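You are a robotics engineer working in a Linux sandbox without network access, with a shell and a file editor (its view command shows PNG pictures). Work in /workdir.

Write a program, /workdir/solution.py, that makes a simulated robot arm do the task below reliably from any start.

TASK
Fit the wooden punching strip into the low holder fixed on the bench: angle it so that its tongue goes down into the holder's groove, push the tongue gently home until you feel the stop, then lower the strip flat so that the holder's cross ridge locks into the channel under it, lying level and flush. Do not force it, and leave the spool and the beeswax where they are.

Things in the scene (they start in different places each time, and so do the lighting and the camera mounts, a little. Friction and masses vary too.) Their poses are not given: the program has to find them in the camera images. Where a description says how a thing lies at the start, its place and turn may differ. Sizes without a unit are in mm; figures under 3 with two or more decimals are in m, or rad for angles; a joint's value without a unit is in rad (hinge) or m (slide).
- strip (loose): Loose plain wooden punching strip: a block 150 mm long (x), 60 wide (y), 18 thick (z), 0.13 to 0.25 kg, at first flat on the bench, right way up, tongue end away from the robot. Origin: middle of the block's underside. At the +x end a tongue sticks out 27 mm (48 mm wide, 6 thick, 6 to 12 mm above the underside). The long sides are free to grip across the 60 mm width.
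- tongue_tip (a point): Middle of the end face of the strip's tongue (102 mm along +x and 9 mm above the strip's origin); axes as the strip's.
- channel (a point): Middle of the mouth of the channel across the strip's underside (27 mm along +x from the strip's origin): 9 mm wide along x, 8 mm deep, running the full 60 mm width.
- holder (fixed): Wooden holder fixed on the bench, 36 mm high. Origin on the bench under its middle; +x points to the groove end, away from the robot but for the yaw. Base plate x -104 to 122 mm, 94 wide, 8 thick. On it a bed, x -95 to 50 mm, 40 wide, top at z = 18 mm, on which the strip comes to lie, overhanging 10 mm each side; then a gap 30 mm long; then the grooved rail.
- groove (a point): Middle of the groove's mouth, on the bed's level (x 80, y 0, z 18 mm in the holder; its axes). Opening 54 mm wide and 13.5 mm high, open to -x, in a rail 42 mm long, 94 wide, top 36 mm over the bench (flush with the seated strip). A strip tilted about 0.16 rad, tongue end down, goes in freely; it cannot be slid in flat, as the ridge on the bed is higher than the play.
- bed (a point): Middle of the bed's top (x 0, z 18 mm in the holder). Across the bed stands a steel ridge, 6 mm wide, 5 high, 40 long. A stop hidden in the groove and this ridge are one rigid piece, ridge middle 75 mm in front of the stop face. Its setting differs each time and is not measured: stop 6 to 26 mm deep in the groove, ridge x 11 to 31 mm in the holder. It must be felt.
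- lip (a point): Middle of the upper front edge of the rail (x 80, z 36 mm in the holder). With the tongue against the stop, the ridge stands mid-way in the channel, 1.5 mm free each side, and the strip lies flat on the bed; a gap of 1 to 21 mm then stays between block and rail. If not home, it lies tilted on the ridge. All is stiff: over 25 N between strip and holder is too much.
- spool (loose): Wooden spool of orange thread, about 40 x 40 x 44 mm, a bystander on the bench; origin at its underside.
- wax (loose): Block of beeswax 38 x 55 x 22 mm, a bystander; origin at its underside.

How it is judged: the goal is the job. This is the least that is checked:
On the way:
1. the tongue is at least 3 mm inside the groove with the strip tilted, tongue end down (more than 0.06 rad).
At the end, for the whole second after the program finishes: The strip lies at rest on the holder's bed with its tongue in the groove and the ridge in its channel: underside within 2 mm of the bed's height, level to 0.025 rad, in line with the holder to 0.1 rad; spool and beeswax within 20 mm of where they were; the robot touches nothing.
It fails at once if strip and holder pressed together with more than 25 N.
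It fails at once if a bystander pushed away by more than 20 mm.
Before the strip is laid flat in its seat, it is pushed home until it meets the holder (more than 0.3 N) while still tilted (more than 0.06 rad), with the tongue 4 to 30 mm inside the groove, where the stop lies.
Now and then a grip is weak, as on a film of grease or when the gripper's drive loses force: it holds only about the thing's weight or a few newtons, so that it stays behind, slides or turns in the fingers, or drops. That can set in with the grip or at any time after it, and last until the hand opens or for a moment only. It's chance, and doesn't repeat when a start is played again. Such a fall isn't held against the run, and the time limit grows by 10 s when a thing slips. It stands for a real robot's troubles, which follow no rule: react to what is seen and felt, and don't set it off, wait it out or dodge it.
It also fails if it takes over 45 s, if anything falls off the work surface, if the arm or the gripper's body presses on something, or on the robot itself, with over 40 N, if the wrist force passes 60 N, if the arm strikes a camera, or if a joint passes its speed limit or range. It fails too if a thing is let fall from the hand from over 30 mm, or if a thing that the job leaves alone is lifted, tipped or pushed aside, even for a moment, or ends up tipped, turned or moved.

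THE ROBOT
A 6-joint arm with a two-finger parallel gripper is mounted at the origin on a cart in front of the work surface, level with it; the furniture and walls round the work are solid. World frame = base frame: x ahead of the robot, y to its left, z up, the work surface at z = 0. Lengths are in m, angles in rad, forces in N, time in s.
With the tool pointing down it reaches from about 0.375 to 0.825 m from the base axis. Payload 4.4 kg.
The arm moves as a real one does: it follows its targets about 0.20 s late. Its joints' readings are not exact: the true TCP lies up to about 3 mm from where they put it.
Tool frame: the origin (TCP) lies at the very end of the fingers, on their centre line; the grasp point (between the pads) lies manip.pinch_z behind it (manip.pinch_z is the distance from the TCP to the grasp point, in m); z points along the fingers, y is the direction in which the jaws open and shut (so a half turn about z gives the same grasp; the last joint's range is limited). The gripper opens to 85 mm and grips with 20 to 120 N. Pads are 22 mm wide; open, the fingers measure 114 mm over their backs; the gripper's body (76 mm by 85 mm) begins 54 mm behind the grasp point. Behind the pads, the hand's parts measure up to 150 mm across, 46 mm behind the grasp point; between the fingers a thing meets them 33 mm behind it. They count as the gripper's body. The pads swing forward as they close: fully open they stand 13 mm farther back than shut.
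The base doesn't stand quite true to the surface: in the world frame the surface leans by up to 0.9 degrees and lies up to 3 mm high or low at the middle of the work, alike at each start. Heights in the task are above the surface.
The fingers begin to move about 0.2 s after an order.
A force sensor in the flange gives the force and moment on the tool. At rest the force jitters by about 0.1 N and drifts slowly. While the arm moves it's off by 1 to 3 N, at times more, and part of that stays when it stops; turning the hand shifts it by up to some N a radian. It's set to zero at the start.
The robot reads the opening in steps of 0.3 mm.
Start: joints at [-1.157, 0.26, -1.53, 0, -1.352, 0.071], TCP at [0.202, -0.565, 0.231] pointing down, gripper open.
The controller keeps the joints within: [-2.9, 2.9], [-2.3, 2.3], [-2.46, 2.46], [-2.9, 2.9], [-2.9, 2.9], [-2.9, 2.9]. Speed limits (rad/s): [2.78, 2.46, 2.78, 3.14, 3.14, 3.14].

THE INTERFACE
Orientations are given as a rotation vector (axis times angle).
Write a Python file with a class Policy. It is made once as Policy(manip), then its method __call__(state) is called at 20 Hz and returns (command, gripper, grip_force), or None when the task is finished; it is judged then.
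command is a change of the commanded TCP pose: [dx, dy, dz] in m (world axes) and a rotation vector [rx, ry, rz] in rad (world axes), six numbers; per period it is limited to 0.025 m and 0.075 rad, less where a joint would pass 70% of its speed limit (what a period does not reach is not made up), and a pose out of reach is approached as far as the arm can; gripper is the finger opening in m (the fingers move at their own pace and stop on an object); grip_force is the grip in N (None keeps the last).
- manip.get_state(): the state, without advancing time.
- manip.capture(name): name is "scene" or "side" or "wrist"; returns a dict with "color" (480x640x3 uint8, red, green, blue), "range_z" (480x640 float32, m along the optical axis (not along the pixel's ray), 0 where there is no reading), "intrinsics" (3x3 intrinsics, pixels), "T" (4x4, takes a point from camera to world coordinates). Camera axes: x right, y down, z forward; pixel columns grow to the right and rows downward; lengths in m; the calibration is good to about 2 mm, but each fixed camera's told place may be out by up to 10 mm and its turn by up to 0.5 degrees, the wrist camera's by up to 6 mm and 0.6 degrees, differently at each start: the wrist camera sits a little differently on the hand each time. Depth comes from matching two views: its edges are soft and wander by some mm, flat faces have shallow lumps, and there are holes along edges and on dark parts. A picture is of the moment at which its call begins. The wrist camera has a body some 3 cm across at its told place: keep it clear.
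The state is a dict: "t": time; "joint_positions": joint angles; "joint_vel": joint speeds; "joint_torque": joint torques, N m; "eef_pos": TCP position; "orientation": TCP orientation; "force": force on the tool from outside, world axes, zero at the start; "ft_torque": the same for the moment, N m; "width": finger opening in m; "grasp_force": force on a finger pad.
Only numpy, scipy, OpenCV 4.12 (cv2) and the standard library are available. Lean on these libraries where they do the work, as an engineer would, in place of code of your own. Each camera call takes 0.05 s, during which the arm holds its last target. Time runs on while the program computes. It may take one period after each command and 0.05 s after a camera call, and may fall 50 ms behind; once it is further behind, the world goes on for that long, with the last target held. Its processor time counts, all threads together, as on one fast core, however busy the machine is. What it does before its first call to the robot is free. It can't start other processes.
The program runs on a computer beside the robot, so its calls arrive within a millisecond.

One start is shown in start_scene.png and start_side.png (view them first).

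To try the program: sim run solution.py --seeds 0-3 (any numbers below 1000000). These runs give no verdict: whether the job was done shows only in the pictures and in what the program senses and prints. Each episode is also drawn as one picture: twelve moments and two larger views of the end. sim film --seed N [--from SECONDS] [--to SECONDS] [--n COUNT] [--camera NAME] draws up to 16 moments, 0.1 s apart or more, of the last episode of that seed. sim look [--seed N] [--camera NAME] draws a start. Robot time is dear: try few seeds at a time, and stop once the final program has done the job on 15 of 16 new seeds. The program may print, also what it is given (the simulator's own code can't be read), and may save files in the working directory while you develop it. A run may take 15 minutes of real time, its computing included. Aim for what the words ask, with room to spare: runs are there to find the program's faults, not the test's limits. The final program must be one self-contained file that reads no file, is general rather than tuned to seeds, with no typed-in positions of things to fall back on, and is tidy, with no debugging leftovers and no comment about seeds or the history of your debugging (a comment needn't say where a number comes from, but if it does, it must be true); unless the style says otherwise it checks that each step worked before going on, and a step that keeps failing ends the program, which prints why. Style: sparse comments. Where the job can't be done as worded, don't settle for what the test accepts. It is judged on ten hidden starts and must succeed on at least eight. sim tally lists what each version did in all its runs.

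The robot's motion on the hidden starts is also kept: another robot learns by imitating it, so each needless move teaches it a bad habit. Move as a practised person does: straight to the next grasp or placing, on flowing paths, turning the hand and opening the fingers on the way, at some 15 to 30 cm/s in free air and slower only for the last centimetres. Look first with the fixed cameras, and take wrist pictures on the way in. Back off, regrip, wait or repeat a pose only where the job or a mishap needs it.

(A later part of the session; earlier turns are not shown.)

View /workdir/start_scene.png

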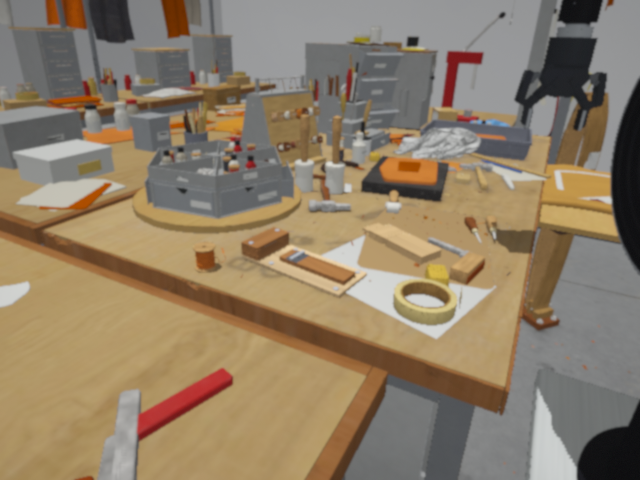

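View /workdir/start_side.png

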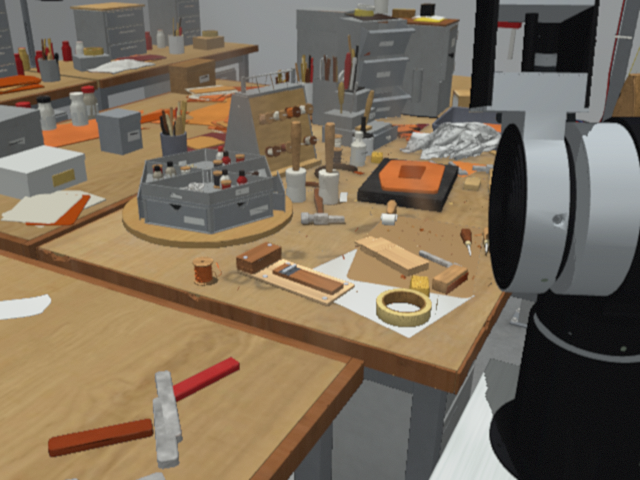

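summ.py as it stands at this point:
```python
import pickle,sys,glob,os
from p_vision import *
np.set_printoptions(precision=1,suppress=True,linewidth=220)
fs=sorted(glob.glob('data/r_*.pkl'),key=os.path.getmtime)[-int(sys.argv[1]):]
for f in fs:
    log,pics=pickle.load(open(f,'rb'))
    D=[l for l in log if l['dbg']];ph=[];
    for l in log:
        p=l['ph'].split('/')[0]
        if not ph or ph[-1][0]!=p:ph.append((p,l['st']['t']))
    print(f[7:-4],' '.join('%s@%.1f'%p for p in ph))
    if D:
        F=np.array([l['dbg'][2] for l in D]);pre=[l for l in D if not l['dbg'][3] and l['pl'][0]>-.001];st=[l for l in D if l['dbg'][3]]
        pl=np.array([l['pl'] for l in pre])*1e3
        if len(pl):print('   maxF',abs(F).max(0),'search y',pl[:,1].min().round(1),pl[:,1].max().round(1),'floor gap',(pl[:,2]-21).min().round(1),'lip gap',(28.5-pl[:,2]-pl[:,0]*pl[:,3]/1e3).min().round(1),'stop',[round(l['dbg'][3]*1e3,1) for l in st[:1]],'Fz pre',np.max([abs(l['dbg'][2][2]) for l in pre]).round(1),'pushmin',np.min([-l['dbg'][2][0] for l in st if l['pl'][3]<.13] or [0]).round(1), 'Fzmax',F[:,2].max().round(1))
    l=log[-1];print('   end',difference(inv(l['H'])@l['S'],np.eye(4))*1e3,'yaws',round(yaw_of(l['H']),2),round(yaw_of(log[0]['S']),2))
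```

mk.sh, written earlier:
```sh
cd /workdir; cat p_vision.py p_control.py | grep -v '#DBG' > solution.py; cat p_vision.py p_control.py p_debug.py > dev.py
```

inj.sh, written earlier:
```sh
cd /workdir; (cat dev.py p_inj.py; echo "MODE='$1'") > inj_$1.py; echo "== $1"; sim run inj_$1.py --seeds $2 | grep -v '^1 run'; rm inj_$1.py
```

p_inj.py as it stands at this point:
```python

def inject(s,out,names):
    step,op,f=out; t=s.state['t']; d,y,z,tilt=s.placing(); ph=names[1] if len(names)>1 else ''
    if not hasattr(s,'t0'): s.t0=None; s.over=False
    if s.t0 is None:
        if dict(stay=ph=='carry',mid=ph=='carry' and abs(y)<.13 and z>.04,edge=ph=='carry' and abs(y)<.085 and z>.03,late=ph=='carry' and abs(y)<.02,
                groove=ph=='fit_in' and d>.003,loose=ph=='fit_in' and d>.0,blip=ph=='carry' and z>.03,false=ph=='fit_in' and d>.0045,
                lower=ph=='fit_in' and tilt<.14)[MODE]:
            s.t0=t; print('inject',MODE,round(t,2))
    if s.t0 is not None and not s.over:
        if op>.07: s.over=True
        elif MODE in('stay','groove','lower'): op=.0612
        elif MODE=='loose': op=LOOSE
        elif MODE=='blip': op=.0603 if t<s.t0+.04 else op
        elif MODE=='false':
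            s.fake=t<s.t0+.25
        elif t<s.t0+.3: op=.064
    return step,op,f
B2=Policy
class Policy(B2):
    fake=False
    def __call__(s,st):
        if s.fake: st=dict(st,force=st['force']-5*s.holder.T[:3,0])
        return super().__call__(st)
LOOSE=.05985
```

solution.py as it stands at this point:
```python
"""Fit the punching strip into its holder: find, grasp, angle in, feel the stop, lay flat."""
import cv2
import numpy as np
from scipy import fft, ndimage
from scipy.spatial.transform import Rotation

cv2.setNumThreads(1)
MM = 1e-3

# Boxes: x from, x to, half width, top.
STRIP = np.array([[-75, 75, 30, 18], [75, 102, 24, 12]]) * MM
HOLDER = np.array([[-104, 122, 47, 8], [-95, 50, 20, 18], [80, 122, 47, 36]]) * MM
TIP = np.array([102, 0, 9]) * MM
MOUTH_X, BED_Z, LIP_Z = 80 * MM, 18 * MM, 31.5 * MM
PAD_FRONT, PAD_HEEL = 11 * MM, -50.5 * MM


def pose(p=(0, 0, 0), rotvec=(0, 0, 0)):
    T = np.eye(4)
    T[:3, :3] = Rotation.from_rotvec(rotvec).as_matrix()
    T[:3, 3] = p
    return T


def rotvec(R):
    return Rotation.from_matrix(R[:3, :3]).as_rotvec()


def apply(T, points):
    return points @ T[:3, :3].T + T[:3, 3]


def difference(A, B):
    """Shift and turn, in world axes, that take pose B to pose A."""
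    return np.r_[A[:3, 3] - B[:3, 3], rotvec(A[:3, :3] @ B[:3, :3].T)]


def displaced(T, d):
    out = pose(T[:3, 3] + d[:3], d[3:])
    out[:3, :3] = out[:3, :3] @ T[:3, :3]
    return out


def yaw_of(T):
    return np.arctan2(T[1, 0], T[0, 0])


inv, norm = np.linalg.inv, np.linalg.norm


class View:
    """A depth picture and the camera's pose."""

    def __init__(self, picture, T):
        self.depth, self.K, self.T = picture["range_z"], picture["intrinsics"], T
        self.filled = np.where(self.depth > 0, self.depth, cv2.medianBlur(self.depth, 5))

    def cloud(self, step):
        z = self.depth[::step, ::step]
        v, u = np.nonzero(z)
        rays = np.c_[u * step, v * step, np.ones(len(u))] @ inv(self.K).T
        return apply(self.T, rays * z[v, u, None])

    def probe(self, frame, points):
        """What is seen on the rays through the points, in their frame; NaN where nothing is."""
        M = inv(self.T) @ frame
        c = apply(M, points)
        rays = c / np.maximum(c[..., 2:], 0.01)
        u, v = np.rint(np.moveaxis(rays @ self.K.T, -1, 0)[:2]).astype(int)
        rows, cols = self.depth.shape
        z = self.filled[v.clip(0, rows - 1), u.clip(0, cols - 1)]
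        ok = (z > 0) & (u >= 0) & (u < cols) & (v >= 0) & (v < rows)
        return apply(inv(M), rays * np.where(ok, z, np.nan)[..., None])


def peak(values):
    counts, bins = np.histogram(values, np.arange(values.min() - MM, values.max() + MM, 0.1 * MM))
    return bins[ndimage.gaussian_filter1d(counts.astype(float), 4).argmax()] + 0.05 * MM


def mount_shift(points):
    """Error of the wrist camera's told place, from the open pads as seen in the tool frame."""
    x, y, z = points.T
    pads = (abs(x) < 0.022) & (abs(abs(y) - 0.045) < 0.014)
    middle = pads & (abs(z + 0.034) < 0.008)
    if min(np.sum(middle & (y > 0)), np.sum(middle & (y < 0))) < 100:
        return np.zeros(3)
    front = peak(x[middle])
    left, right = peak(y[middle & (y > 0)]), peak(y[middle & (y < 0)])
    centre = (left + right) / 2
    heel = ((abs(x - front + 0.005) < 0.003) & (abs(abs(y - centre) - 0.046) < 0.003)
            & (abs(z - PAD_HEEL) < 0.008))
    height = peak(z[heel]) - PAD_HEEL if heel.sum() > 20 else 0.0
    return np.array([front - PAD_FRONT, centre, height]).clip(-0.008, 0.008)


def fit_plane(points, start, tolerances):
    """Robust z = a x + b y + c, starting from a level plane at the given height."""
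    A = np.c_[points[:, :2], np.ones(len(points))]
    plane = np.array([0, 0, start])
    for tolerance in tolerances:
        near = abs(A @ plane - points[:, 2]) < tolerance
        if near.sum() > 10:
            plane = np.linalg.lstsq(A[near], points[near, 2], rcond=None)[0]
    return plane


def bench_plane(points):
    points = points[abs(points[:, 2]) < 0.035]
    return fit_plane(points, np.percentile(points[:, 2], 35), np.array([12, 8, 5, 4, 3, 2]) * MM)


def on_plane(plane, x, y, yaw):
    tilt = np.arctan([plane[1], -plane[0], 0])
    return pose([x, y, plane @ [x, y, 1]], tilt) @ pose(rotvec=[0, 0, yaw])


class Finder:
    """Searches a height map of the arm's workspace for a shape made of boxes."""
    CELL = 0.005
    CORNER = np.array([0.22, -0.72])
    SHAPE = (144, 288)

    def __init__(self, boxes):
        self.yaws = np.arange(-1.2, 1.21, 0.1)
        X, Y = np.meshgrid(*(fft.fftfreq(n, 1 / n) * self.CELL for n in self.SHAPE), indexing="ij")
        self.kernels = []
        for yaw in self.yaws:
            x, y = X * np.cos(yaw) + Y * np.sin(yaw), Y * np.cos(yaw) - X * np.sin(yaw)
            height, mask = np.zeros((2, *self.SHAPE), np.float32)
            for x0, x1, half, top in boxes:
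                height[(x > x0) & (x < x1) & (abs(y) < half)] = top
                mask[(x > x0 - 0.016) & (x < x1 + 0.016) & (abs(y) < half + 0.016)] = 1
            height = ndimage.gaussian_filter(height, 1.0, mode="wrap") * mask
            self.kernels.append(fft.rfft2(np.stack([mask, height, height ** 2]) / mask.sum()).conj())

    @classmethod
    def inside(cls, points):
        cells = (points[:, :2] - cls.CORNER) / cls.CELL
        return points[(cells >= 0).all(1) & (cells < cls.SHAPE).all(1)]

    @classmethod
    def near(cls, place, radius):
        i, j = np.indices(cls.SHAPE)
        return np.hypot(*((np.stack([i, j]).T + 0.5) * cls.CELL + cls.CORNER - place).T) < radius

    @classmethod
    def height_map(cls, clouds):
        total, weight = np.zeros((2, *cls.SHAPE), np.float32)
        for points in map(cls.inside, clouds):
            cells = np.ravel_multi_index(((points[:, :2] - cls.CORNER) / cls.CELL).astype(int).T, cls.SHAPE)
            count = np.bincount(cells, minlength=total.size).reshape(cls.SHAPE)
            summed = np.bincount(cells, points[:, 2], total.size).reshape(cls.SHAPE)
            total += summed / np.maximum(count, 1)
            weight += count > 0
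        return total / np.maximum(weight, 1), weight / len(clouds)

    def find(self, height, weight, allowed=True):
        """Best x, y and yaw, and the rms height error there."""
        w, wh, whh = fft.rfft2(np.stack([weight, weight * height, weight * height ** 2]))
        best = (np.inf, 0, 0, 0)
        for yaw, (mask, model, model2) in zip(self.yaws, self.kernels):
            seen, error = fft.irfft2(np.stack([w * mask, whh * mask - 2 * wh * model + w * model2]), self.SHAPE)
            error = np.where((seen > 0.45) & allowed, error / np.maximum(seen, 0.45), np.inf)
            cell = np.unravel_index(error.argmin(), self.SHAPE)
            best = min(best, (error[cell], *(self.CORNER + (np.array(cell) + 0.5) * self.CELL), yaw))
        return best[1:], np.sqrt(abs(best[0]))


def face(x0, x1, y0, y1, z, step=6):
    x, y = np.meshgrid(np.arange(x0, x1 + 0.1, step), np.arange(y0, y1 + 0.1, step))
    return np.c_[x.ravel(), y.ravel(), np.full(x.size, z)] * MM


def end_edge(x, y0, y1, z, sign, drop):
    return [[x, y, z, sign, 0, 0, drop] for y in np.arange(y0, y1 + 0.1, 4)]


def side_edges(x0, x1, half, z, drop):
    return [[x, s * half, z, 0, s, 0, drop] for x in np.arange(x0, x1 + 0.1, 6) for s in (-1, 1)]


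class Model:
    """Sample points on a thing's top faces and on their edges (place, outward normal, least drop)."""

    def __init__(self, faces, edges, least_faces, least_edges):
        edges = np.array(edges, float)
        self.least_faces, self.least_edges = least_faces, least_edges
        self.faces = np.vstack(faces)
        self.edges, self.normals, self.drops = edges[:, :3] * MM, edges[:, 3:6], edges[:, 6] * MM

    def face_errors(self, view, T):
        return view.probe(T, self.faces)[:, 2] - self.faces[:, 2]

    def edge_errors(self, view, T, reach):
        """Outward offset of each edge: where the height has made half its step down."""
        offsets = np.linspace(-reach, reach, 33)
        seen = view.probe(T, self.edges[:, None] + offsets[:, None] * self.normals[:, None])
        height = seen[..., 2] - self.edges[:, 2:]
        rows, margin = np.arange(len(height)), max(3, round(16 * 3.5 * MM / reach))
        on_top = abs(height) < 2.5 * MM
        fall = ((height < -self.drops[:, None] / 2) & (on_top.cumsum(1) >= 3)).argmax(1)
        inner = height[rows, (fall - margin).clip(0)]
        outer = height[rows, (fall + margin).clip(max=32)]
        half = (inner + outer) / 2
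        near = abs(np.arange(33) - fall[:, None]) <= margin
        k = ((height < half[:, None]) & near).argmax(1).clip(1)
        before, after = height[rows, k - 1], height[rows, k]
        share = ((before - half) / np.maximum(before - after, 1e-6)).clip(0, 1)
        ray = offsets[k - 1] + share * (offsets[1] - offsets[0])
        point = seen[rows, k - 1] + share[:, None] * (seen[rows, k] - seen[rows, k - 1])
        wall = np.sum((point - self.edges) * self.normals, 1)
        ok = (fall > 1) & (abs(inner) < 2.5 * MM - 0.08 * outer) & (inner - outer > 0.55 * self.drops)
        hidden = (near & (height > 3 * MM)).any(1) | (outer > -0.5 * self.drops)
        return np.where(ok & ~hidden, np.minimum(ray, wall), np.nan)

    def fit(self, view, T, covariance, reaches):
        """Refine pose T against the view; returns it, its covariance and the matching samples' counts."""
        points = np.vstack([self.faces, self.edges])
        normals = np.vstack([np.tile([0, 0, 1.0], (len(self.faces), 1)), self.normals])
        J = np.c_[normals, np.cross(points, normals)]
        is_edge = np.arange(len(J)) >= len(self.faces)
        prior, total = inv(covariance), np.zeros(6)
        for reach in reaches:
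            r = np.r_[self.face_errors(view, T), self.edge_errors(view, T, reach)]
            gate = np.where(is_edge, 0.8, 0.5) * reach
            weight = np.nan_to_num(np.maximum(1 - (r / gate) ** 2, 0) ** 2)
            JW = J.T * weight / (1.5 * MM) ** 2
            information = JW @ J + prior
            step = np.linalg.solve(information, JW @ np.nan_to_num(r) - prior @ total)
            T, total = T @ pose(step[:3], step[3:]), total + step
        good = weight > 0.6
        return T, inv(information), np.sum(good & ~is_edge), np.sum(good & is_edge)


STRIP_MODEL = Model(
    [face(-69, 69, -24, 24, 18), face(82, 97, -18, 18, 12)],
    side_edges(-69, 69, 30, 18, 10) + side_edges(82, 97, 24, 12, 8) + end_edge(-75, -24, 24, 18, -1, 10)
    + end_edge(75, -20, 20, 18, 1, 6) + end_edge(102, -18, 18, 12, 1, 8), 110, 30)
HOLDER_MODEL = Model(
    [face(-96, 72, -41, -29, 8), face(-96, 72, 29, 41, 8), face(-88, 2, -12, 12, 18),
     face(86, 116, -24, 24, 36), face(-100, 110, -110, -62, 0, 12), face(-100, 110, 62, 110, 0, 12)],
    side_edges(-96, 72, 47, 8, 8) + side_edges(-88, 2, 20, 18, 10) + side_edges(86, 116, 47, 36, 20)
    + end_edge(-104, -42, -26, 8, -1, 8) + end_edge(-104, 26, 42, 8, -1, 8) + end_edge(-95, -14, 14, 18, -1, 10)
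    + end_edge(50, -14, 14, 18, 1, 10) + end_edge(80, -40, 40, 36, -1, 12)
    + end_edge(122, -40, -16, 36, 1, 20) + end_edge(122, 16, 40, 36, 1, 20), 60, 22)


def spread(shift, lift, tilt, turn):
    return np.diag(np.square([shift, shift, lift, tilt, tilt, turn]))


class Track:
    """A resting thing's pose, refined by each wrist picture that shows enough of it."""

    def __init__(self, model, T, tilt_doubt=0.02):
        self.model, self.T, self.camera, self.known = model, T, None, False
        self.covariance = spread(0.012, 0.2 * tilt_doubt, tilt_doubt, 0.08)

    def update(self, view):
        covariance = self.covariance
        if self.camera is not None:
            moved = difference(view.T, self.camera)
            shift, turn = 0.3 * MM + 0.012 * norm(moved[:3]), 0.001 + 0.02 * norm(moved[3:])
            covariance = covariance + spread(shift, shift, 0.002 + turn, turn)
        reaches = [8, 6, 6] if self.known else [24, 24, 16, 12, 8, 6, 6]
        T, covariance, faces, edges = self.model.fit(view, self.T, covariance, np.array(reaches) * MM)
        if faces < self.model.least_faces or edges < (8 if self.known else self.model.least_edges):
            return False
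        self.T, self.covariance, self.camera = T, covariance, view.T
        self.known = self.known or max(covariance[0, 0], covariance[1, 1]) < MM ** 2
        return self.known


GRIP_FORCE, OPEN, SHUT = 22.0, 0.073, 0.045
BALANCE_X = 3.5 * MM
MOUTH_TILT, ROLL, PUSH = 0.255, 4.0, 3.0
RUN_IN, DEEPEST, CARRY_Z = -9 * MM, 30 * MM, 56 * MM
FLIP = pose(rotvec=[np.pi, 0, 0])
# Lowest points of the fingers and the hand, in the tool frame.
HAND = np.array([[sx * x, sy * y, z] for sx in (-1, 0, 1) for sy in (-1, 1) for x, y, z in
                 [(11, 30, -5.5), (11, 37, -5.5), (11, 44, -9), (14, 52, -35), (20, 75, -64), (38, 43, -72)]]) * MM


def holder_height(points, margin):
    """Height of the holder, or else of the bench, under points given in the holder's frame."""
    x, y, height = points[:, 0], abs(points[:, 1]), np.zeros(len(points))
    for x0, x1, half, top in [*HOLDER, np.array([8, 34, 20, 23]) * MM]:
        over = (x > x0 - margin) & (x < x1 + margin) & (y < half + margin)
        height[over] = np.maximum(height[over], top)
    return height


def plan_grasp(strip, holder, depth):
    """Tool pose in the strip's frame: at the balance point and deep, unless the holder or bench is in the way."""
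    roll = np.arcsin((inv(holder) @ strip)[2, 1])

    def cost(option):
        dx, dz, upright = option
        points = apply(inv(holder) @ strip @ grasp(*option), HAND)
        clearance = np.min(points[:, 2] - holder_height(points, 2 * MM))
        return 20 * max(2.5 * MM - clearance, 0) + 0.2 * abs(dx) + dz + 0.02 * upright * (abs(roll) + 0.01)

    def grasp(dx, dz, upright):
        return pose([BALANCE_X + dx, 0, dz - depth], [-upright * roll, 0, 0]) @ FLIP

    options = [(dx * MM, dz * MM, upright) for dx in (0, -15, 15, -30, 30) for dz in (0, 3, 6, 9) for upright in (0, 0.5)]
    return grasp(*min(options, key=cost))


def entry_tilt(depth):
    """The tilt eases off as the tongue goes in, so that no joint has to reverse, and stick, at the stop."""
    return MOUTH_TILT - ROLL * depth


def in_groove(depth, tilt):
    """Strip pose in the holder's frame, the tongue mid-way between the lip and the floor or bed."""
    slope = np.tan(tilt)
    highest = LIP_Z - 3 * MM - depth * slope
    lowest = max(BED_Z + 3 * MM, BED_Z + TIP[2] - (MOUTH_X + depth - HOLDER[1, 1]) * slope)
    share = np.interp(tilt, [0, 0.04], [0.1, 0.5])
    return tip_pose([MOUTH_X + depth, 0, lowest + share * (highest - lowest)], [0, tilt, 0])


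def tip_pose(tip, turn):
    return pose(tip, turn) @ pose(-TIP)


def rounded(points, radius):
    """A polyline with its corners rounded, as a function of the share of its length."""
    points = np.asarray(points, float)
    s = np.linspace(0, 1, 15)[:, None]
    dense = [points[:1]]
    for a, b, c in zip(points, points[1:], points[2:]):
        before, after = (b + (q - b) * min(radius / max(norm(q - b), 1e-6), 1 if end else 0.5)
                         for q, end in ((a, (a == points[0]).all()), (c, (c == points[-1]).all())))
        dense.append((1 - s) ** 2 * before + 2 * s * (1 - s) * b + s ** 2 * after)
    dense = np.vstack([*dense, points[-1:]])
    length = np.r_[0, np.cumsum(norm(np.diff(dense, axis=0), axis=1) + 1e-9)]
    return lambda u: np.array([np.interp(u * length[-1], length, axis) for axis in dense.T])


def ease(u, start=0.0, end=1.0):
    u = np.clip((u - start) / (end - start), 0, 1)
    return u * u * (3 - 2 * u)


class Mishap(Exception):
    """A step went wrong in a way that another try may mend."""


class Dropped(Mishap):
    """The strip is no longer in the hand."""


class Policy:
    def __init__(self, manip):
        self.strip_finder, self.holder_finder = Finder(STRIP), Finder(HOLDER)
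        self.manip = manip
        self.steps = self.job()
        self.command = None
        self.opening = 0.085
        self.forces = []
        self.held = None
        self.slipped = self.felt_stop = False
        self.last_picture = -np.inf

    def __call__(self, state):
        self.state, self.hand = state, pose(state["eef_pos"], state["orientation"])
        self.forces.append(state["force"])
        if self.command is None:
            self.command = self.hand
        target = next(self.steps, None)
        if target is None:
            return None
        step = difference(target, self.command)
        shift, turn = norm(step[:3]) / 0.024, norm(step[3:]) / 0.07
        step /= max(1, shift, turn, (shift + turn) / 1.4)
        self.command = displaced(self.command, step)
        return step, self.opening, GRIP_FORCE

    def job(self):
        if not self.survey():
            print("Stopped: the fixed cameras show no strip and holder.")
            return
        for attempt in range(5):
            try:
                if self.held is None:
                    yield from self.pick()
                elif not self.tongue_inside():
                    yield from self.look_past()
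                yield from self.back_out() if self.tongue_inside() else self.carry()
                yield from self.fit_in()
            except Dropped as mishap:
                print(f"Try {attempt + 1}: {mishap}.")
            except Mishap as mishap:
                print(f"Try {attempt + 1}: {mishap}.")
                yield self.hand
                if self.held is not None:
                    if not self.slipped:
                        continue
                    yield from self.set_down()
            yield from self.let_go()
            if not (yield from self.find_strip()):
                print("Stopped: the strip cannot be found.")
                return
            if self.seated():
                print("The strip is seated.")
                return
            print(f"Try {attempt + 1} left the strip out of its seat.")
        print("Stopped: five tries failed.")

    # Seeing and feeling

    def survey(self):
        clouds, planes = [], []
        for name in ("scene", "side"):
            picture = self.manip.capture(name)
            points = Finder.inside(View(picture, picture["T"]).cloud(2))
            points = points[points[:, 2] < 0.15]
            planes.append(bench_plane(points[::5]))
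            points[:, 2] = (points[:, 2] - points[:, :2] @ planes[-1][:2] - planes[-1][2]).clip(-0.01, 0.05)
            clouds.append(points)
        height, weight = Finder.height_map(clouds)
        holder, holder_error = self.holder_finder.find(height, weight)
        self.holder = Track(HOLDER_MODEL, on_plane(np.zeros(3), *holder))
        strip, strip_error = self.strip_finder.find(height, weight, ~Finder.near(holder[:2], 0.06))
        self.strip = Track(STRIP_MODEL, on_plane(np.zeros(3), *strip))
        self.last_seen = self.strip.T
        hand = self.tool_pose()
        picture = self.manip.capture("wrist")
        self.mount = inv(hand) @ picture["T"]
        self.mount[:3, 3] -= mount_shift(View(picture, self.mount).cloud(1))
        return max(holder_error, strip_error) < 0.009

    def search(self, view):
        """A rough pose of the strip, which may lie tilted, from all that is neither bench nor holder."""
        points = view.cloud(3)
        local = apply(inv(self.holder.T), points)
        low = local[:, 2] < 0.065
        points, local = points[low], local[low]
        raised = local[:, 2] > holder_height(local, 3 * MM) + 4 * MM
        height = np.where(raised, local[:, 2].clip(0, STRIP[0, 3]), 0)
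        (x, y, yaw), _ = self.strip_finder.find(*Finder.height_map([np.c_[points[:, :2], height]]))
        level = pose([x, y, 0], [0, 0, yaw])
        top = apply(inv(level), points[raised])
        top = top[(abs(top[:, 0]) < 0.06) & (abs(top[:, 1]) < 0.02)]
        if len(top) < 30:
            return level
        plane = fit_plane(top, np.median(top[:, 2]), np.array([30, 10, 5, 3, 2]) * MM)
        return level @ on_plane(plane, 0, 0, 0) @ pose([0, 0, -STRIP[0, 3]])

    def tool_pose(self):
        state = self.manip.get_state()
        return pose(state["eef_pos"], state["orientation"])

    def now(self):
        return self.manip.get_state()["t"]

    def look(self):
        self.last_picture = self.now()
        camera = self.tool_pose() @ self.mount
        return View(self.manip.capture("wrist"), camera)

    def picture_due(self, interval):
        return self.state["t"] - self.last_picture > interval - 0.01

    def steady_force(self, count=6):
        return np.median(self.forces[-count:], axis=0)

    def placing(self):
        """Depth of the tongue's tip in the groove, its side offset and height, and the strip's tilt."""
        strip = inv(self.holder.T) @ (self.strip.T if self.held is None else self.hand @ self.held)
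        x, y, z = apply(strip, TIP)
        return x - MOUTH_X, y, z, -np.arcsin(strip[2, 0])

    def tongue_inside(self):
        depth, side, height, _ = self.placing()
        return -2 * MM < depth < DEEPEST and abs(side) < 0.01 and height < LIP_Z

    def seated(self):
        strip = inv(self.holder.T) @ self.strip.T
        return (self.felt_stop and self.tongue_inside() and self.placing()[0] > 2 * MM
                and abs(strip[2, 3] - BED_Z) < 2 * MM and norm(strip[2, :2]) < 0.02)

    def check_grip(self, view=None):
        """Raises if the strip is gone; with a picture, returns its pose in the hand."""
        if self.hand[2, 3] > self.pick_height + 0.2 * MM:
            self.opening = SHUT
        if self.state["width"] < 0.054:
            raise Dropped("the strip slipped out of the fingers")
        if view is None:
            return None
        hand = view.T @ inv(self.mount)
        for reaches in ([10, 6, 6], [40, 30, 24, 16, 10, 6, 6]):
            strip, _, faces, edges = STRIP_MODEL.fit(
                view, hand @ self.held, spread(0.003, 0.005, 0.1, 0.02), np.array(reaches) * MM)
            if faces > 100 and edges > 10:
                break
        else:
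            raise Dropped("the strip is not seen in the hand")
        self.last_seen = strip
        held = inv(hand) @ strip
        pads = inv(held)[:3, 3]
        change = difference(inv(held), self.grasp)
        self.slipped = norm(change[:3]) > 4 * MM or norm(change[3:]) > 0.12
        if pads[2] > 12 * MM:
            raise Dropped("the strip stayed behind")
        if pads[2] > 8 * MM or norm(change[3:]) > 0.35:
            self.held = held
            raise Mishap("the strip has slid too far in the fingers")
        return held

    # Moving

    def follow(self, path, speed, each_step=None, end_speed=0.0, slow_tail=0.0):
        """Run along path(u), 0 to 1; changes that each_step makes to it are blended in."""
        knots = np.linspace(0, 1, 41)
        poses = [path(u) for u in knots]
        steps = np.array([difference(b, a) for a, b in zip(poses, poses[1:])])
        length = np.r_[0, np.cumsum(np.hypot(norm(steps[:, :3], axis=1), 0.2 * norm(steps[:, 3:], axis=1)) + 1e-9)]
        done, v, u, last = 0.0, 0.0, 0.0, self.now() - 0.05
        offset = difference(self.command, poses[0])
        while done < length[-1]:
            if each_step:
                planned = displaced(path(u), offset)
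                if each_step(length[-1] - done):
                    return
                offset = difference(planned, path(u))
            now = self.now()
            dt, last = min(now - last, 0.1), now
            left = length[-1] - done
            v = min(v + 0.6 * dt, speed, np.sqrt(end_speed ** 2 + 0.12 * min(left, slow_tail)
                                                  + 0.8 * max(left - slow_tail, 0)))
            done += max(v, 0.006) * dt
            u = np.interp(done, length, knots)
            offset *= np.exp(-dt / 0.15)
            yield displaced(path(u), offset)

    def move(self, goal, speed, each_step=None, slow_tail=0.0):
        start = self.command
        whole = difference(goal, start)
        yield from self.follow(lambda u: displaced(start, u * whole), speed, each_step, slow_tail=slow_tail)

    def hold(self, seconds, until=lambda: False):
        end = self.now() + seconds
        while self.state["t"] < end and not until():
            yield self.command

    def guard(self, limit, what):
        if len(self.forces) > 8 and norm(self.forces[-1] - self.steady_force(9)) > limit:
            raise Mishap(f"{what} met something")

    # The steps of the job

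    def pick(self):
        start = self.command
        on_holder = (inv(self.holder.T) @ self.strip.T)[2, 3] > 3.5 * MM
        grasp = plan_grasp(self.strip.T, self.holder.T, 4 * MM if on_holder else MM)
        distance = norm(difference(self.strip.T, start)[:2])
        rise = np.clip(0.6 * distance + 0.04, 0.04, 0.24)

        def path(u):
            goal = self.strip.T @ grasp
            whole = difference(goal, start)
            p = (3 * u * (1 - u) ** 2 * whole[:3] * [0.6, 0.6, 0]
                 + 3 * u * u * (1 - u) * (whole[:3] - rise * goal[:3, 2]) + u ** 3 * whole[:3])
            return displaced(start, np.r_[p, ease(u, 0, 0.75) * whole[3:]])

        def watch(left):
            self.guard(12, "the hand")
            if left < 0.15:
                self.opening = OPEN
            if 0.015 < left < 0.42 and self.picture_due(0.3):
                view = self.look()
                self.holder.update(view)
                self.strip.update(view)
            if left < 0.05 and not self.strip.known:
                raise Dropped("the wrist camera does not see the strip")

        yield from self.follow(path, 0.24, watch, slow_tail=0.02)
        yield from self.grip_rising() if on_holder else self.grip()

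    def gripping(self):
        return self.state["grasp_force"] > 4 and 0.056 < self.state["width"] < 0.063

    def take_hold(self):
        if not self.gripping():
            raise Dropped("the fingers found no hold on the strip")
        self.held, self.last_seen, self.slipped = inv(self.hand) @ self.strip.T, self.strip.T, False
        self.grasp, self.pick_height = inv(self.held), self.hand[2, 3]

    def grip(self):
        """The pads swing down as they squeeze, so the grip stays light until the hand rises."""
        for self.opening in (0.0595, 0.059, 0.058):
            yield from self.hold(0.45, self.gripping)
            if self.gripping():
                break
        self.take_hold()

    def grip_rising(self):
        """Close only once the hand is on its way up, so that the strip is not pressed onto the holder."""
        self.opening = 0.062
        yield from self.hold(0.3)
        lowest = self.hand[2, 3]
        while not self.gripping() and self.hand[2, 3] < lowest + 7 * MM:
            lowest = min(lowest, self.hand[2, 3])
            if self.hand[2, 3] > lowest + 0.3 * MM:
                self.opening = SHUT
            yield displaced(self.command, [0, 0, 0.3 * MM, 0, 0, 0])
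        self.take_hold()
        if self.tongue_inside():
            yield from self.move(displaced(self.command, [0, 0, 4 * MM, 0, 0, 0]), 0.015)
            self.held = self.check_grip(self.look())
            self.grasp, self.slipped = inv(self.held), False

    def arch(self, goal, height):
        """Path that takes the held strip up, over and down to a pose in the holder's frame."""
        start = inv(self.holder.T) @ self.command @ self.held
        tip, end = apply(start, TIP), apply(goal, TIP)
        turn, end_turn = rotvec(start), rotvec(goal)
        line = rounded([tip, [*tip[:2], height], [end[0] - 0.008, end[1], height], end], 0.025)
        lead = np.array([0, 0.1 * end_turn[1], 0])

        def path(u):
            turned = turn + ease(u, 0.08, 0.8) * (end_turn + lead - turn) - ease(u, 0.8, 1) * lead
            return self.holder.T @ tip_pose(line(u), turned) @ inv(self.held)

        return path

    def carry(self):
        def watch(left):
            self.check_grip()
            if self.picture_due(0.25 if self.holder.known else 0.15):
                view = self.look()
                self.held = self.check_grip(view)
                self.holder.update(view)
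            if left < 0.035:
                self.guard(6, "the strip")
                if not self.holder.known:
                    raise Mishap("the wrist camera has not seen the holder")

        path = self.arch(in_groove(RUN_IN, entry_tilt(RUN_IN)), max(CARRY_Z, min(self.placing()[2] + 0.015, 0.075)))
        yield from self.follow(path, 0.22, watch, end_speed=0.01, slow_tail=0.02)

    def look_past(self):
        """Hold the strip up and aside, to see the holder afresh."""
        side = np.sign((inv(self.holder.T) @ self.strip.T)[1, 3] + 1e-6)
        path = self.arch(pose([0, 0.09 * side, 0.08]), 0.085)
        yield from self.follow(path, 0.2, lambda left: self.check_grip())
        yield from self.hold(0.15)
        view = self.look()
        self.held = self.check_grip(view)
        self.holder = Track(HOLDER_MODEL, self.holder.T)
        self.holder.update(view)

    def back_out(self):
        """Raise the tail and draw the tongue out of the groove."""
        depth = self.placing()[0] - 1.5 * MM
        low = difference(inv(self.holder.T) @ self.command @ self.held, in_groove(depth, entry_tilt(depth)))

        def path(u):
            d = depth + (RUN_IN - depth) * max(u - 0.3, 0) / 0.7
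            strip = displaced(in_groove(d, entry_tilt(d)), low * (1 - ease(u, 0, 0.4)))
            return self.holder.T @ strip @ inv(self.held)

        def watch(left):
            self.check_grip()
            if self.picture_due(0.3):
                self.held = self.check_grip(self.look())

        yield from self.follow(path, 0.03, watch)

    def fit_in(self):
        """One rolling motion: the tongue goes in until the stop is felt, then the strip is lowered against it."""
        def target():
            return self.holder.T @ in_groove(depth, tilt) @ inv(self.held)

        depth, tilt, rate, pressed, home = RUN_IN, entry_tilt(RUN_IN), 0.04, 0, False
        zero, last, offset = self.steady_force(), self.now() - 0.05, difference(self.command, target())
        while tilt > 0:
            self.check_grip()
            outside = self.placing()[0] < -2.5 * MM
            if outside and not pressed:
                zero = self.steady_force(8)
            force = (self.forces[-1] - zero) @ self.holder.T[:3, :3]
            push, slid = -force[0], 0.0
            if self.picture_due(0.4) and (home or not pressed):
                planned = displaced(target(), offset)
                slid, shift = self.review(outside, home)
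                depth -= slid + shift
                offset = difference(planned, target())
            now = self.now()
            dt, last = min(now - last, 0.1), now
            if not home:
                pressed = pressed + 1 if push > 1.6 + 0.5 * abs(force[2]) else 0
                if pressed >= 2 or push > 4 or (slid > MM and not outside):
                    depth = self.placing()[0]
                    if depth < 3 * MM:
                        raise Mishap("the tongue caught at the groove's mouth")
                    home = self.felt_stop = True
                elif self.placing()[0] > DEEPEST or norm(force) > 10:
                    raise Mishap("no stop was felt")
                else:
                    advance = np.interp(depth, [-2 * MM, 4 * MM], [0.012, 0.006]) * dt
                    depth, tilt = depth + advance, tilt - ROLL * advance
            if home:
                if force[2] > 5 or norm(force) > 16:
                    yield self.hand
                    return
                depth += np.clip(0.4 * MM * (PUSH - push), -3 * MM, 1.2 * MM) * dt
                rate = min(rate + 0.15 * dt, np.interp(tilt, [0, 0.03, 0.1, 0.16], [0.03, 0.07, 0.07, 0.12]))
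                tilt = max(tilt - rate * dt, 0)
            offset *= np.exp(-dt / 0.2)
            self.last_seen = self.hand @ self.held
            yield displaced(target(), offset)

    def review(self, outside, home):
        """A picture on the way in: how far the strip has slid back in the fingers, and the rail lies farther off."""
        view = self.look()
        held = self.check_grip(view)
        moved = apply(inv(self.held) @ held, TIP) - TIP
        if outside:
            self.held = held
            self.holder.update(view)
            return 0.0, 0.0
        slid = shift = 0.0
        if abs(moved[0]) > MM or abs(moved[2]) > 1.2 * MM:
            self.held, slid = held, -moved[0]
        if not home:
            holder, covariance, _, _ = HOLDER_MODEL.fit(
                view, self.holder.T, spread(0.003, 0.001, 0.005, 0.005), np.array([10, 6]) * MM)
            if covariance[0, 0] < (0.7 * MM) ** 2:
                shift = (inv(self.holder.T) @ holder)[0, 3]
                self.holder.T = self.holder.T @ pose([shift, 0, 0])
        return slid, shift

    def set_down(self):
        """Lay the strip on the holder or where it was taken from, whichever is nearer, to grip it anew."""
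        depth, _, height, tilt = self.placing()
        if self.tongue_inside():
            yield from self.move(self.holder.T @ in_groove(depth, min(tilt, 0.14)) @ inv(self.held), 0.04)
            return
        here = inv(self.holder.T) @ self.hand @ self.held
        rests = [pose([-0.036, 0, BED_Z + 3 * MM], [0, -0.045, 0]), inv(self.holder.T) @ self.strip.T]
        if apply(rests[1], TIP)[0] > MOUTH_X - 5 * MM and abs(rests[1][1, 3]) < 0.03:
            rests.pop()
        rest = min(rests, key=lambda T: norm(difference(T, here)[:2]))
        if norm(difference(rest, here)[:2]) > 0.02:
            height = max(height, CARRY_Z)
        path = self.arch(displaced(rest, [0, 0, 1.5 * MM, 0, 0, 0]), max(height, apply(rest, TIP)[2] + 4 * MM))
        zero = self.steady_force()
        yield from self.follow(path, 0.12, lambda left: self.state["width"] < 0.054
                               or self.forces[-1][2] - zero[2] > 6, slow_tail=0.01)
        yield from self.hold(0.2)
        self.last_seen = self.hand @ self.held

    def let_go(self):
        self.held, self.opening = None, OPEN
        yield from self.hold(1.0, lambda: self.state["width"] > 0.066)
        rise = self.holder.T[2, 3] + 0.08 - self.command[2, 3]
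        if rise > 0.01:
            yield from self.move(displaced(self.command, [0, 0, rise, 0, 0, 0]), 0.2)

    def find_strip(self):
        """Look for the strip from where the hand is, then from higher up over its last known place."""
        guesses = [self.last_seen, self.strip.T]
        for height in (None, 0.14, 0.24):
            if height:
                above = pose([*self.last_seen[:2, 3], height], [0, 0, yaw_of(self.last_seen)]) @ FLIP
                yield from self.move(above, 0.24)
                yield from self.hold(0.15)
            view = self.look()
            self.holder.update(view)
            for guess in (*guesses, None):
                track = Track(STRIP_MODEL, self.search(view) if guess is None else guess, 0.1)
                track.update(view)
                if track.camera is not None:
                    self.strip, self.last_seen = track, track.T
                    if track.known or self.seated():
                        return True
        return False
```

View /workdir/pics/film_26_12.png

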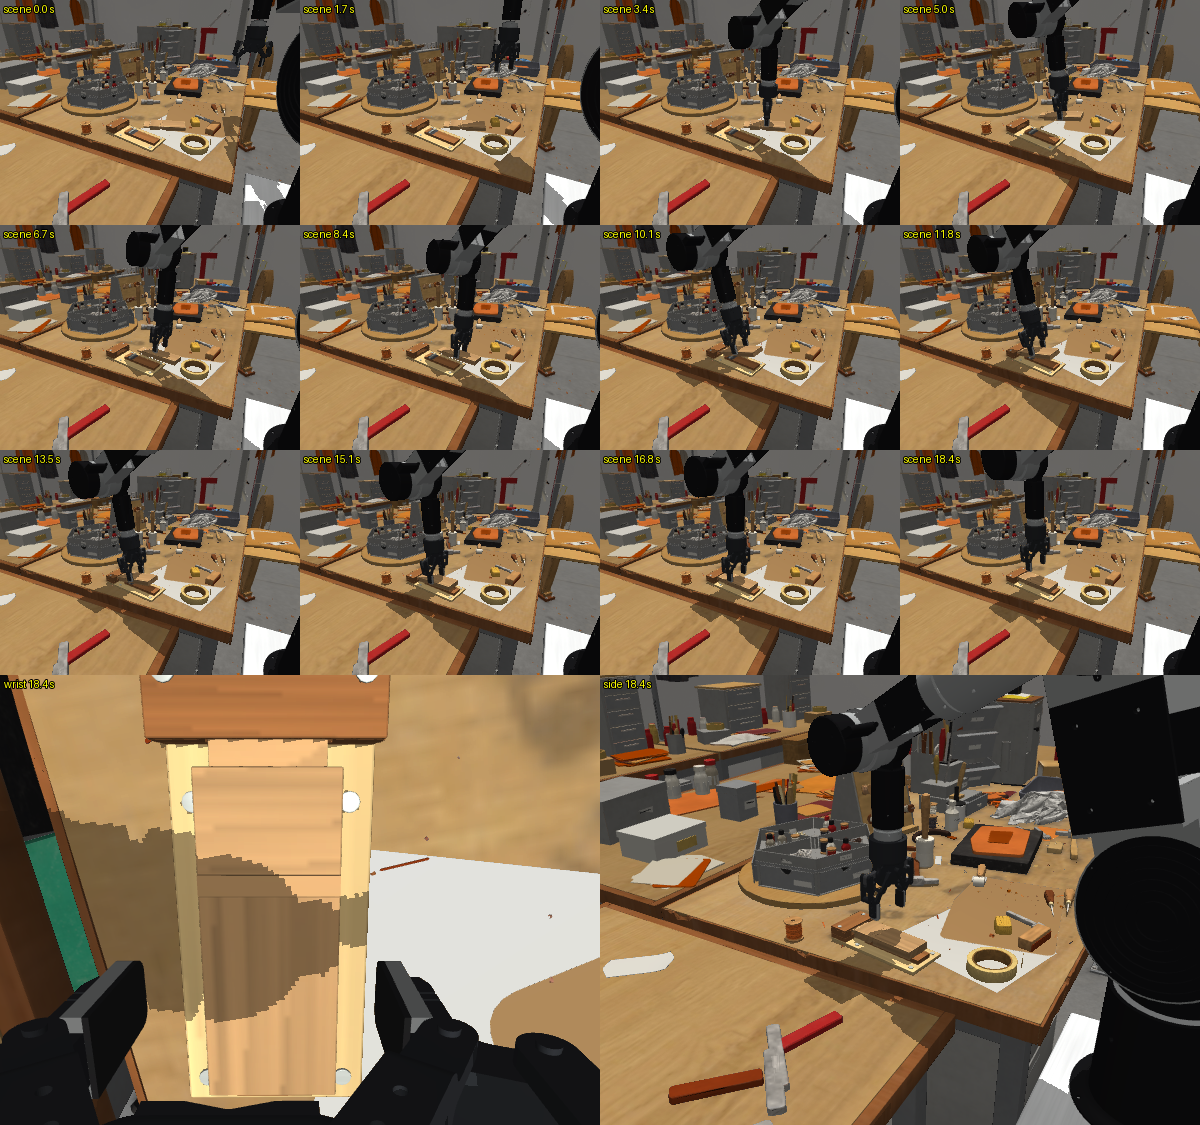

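```bash
cd /workdir; python3 - <<'E'
s=open('p_control.py').read()
s=s.replace("        length = np.r_[0, np.cumsum(np.hypot(norm(steps[:, :3], axis=1), 0.2 * norm(steps[:, 3:], axis=1)) + 1e-9)]","        length = np.r_[0, np.cumsum(norm(steps * [1, 1, 1, 0.4, 0.4, 0.2], axis=1) + 1e-9)]")
s=s.replace('''            strip = displaced(in_groove(d, entry_tilt(d)), low * (1 - ease(u, 0, 0.4)))
''','''            strip = displaced(in_groove(d, entry_tilt(d) + 0.03 * ease(u, 0.7, 1)), low * (1 - ease(u, 0, 0.4)))
''').replace("yield from self.follow(path, 0.03, watch)","yield from self.follow(path, 0.045, watch)")
s=s.replace('''            if outside and not pressed:
                zero = self.steady_force(8)
''','''            if not home and not pressed:
                drift, along = np.median(self.forces[-11:-3], axis=0) - zero, self.holder.T[:3, 0]
                zero = zero + (drift if outside else along * (drift @ along))
''')
a=s.index("    for a, b, c in zip(points");b=s.index("    dense = np.vstack([*dense")
s=s[:a]+'''    for i, corner in enumerate(points[1:-1], 1):
        ends = []
        for j in (i - 1, i + 1):
            leg = points[j] - corner
            ends.append(corner + leg * min(radius / max(norm(leg), 1e-6), 0.5 if 0 < j < len(points) - 1 else 1))
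        dense.append((1 - s) ** 2 * ends[0] + 2 * s * (1 - s) * corner + s ** 2 * ends[1])
'''+s[b:]
s=s.replace("        self.held = None\n        self.slipped","        self.held = self.grasp = self.pick_height = None\n        self.slipped")
s=s.replace('raise Dropped("the strip stayed behind")','raise Dropped("the strip lies below the fingers")')
open('p_control.py','w').write(s)
s=open('p_inj.py').read()
s=s.replace("lower=ph=='fit_in' and tilt<.14)","lower=ph=='fit_in' and tilt<.14 and d>0,sd1=ph=='carry' and z>.03,sd2=ph=='carry' and abs(y)<.04,sd3=ph=='fit_in' and d>.003,past=ph=='carry' and abs(y)<.02,slick=ph=='carry',mouth=ph=='fit_in' and d>-.001)")
s=s.replace("        elif MODE=='false':","        elif MODE=='slick': op=.06\n        elif MODE in('sd1','sd2','sd3','past'): s.throw=True; s.over=True\n        elif MODE in('false','mouth'):")
s=s.replace("    fake=False\n","""    fake=throw=False
    def check_grip(s,view=None):
        if s.throw:
            s.throw=False; s.slipped=MODE!='past'; raise Mishap('injected')
        return super().check_grip(view)
""")
open('p_inj.py','w').write(s)
E
sh mk.sh; sh inj.sh sd1 13; sh inj.sh sd2 14; sh inj.sh sd3 15; sh inj.sh past 16;  sh inj.sh slick 17; sh inj.sh lower 18; sh inj.sh mouth 19; python3 summ.py 7
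```

```text
== sd1
seed 13: ran (21.05 s, 0.05 s of it while the program computed)
  peaks (forces smoothed over 0.04 s; joint_speed as a share of its limit): {'wrist_N': 13.75, 'joint_speed': 0.22}
  printed:
    inject sd1 4.8
    Try 1: injected.
    Try 1 left the strip out of its seat.
    The strip is seated.
    tag 502_377 end [26.3 -0.1 27.3 -4.3]
seed 13 drawn, picture: /workdir/pics/film_27_13.png
== sd2
seed 14: ran (20.5 s, 0.15 s of it while the program computed)
  peaks (forces smoothed over 0.04 s; joint_speed as a share of its limit): {'wrist_N': 9.72, 'joint_speed': 0.33}
  printed:
    inject sd2 6.13
    Try 1: injected.
    Try 1 left the strip out of its seat.
    The strip is seated.
    tag 582_182 end [ 9.2  0.1 27.1 -1.9]
seed 14 drawn, picture: /workdir/pics/film_28_14.png
== sd3
seed 15: ran (23.1 s)
  peaks (forces smoothed over 0.04 s; joint_speed as a share of its limit): {'wrist_N': 11.07, 'joint_speed': 0.23}
  printed:
    inject sd3 7.6
    Try 1: injected.
    Try 1 left the strip out of its seat.
    The strip is seated.
    tag 577_197 end [13.8 -0.  27.2  0.7]
seed 15 drawn, picture: /workdir/pics/film_29_15.png
== past
seed 16: ran (18.6 s)
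  peaks (forces smoothed over 0.04 s; joint_speed as a share of its limit): {'wrist_N': 11.92, 'joint_speed': 0.24}
  printed:
    inject past 6.2
    Try 1: injected.
    The strip is seated.
    tag 467_407 end [21.9 -0.  27.3 -2.4]
seed 16 drawn, picture: /workdir/pics/film_30_16.png
== slick
seed 17: ran (10.95 s)
  peaks (forces smoothed over 0.04 s; joint_speed as a share of its limit): {'wrist_N': 7.37, 'joint_speed': 0.27}
  printed:
    inject slick 4.1
    Try 1: the strip lies below the fingers.
    The strip is seated.
    tag 562_182 end [ 5.3  0.6 27.3 -2.2]
seed 17 drawn, picture: /workdir/pics/film_31_17.png
== lower
seed 18: ran (12.5 s)
  peaks (forces smoothed over 0.04 s; joint_speed as a share of its limit): {'wrist_N': 15.01, 'joint_speed': 0.19}
  printed:
    inject lower 9.8
    Try 1: the strip has slid too far in the fingers.
    The strip is seated.
    tag 502_312 end [ 7.9 -0.2 27.6 -5.3]
seed 18 drawn, picture: /workdir/pics/film_32_18.png
== mouth
seed 19: ran (18.2 s)
  peaks (forces smoothed over 0.04 s; joint_speed as a share of its limit): {'wrist_N': 14.23, 'joint_speed': 0.17}
  printed:
    inject mouth 7.9
    Try 1: the tongue caught at the groove's mouth.
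    The strip is seated.
    tag 492_387 end [23.7 -0.9 27.4 -3.4]
seed 19 drawn, picture: /workdir/pics/film_33_19.png
502_377 pick@0.0 carry@4.2 @4.8 set_down@4.9 let_go@6.4 pick@7.5 carry@9.2 fit_in@11.5 let_go@18.8 @19.7
   maxF [9.1 0.9 1.9] search y -1.2 -0.2 floor gap 2.3 lip gap 1.1 stop [np.float64(25.3)] Fz pre 1.0 pushmin -0.4 Fzmax 1.9
   end [ 4.3  0.2 17.8  1.4 -4.3 -2.6] yaws -0.13 -0.7
582_182 pick@0.0 carry@4.5 @6.2 set_down@6.2 let_go@8.3 pick@9.2 carry@11.6 fit_in@13.2 let_go@18.1 @19.1
   maxF [8.3 1.  2.3] search y -1.2 1.1 floor gap 3.3 lip gap 1.9 stop [np.float64(8.9)] Fz pre 0.8 pushmin -0.7 Fzmax 2.3
   end [-12.8   0.6  17.9   3.5  -1.9  -4.8] yaws -0.06 0.6
577_197 pick@0.0 carry@4.2 fit_in@6.2 @7.7 set_down@7.7 let_go@8.8 pick@9.6 back_out@12.6 fit_in@14.9 let_go@20.9 @21.8
   maxF [7.3 0.9 1.5] search y -0.5 2.0 floor gap 3.0 lip gap 1.7 stop [np.float64(13.8)] Fz pre 0.8 pushmin -0.3 Fzmax 1.5
   end [-8.2  0.2 18.2 -3.5  0.7 -2.5] yaws 0.16 0.2
467_407 pick@0.0 carry@4.5 @6.2 look_past@6.3 carry@7.7 fit_in@9.5 let_go@16.3 @17.2
   maxF [9.3 0.9 2.3] search y -0.3 0.3 floor gap 2.2 lip gap 1.2 stop [np.float64(21.7)] Fz pre 1.2 pushmin -0.6 Fzmax 2.3
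   end [-0.  -0.  18.1  1.9 -2.4 -0. ] yaws -0.09 0.4
562_182 pick@0.0 carry@4.1 fit_in@6.5 let_go@8.7 @9.6
   maxF [4.4 1.  1.6] search y -1.0 0.1 floor gap 3.7 lip gap -0.4 stop [np.float64(5.4)] Fz pre 1.5 pushmin -0.6 Fzmax 1.6
   end [-16.7   1.1  18.    0.   -2.2  -4.7] yaws -0.08 0.4
502_312 pick@0.0 carry@4.5 fit_in@6.7 @10.1 set_down@10.2 let_go@10.3 @11.2
   maxF [7.3 1.  1.9] search y -2.2 0.3 floor gap 3.3 lip gap 1.9 stop [np.float64(7.9)] Fz pre 0.9 pushmin -0.8 Fzmax 1.9
   end [-14.   -0.5  18.   -3.3  -5.3   2.8] yaws -0.22 0.1
492_387 pick@0.0 carry@4.5 fit_in@7.0 @8.0 back_out@8.0 fit_in@8.7 let_go@15.9 @16.9
   maxF [9.7 1.  1.9] search y -1.7 0.7 floor gap 2.3 lip gap 1.2 stop [np.float64(23.6)] Fz pre 1.7 pushmin -0.6 Fzmax 1.9
   end [ 1.8 -0.2 18.   1.1 -3.4 -6.9] yaws -0.22 0.0
```

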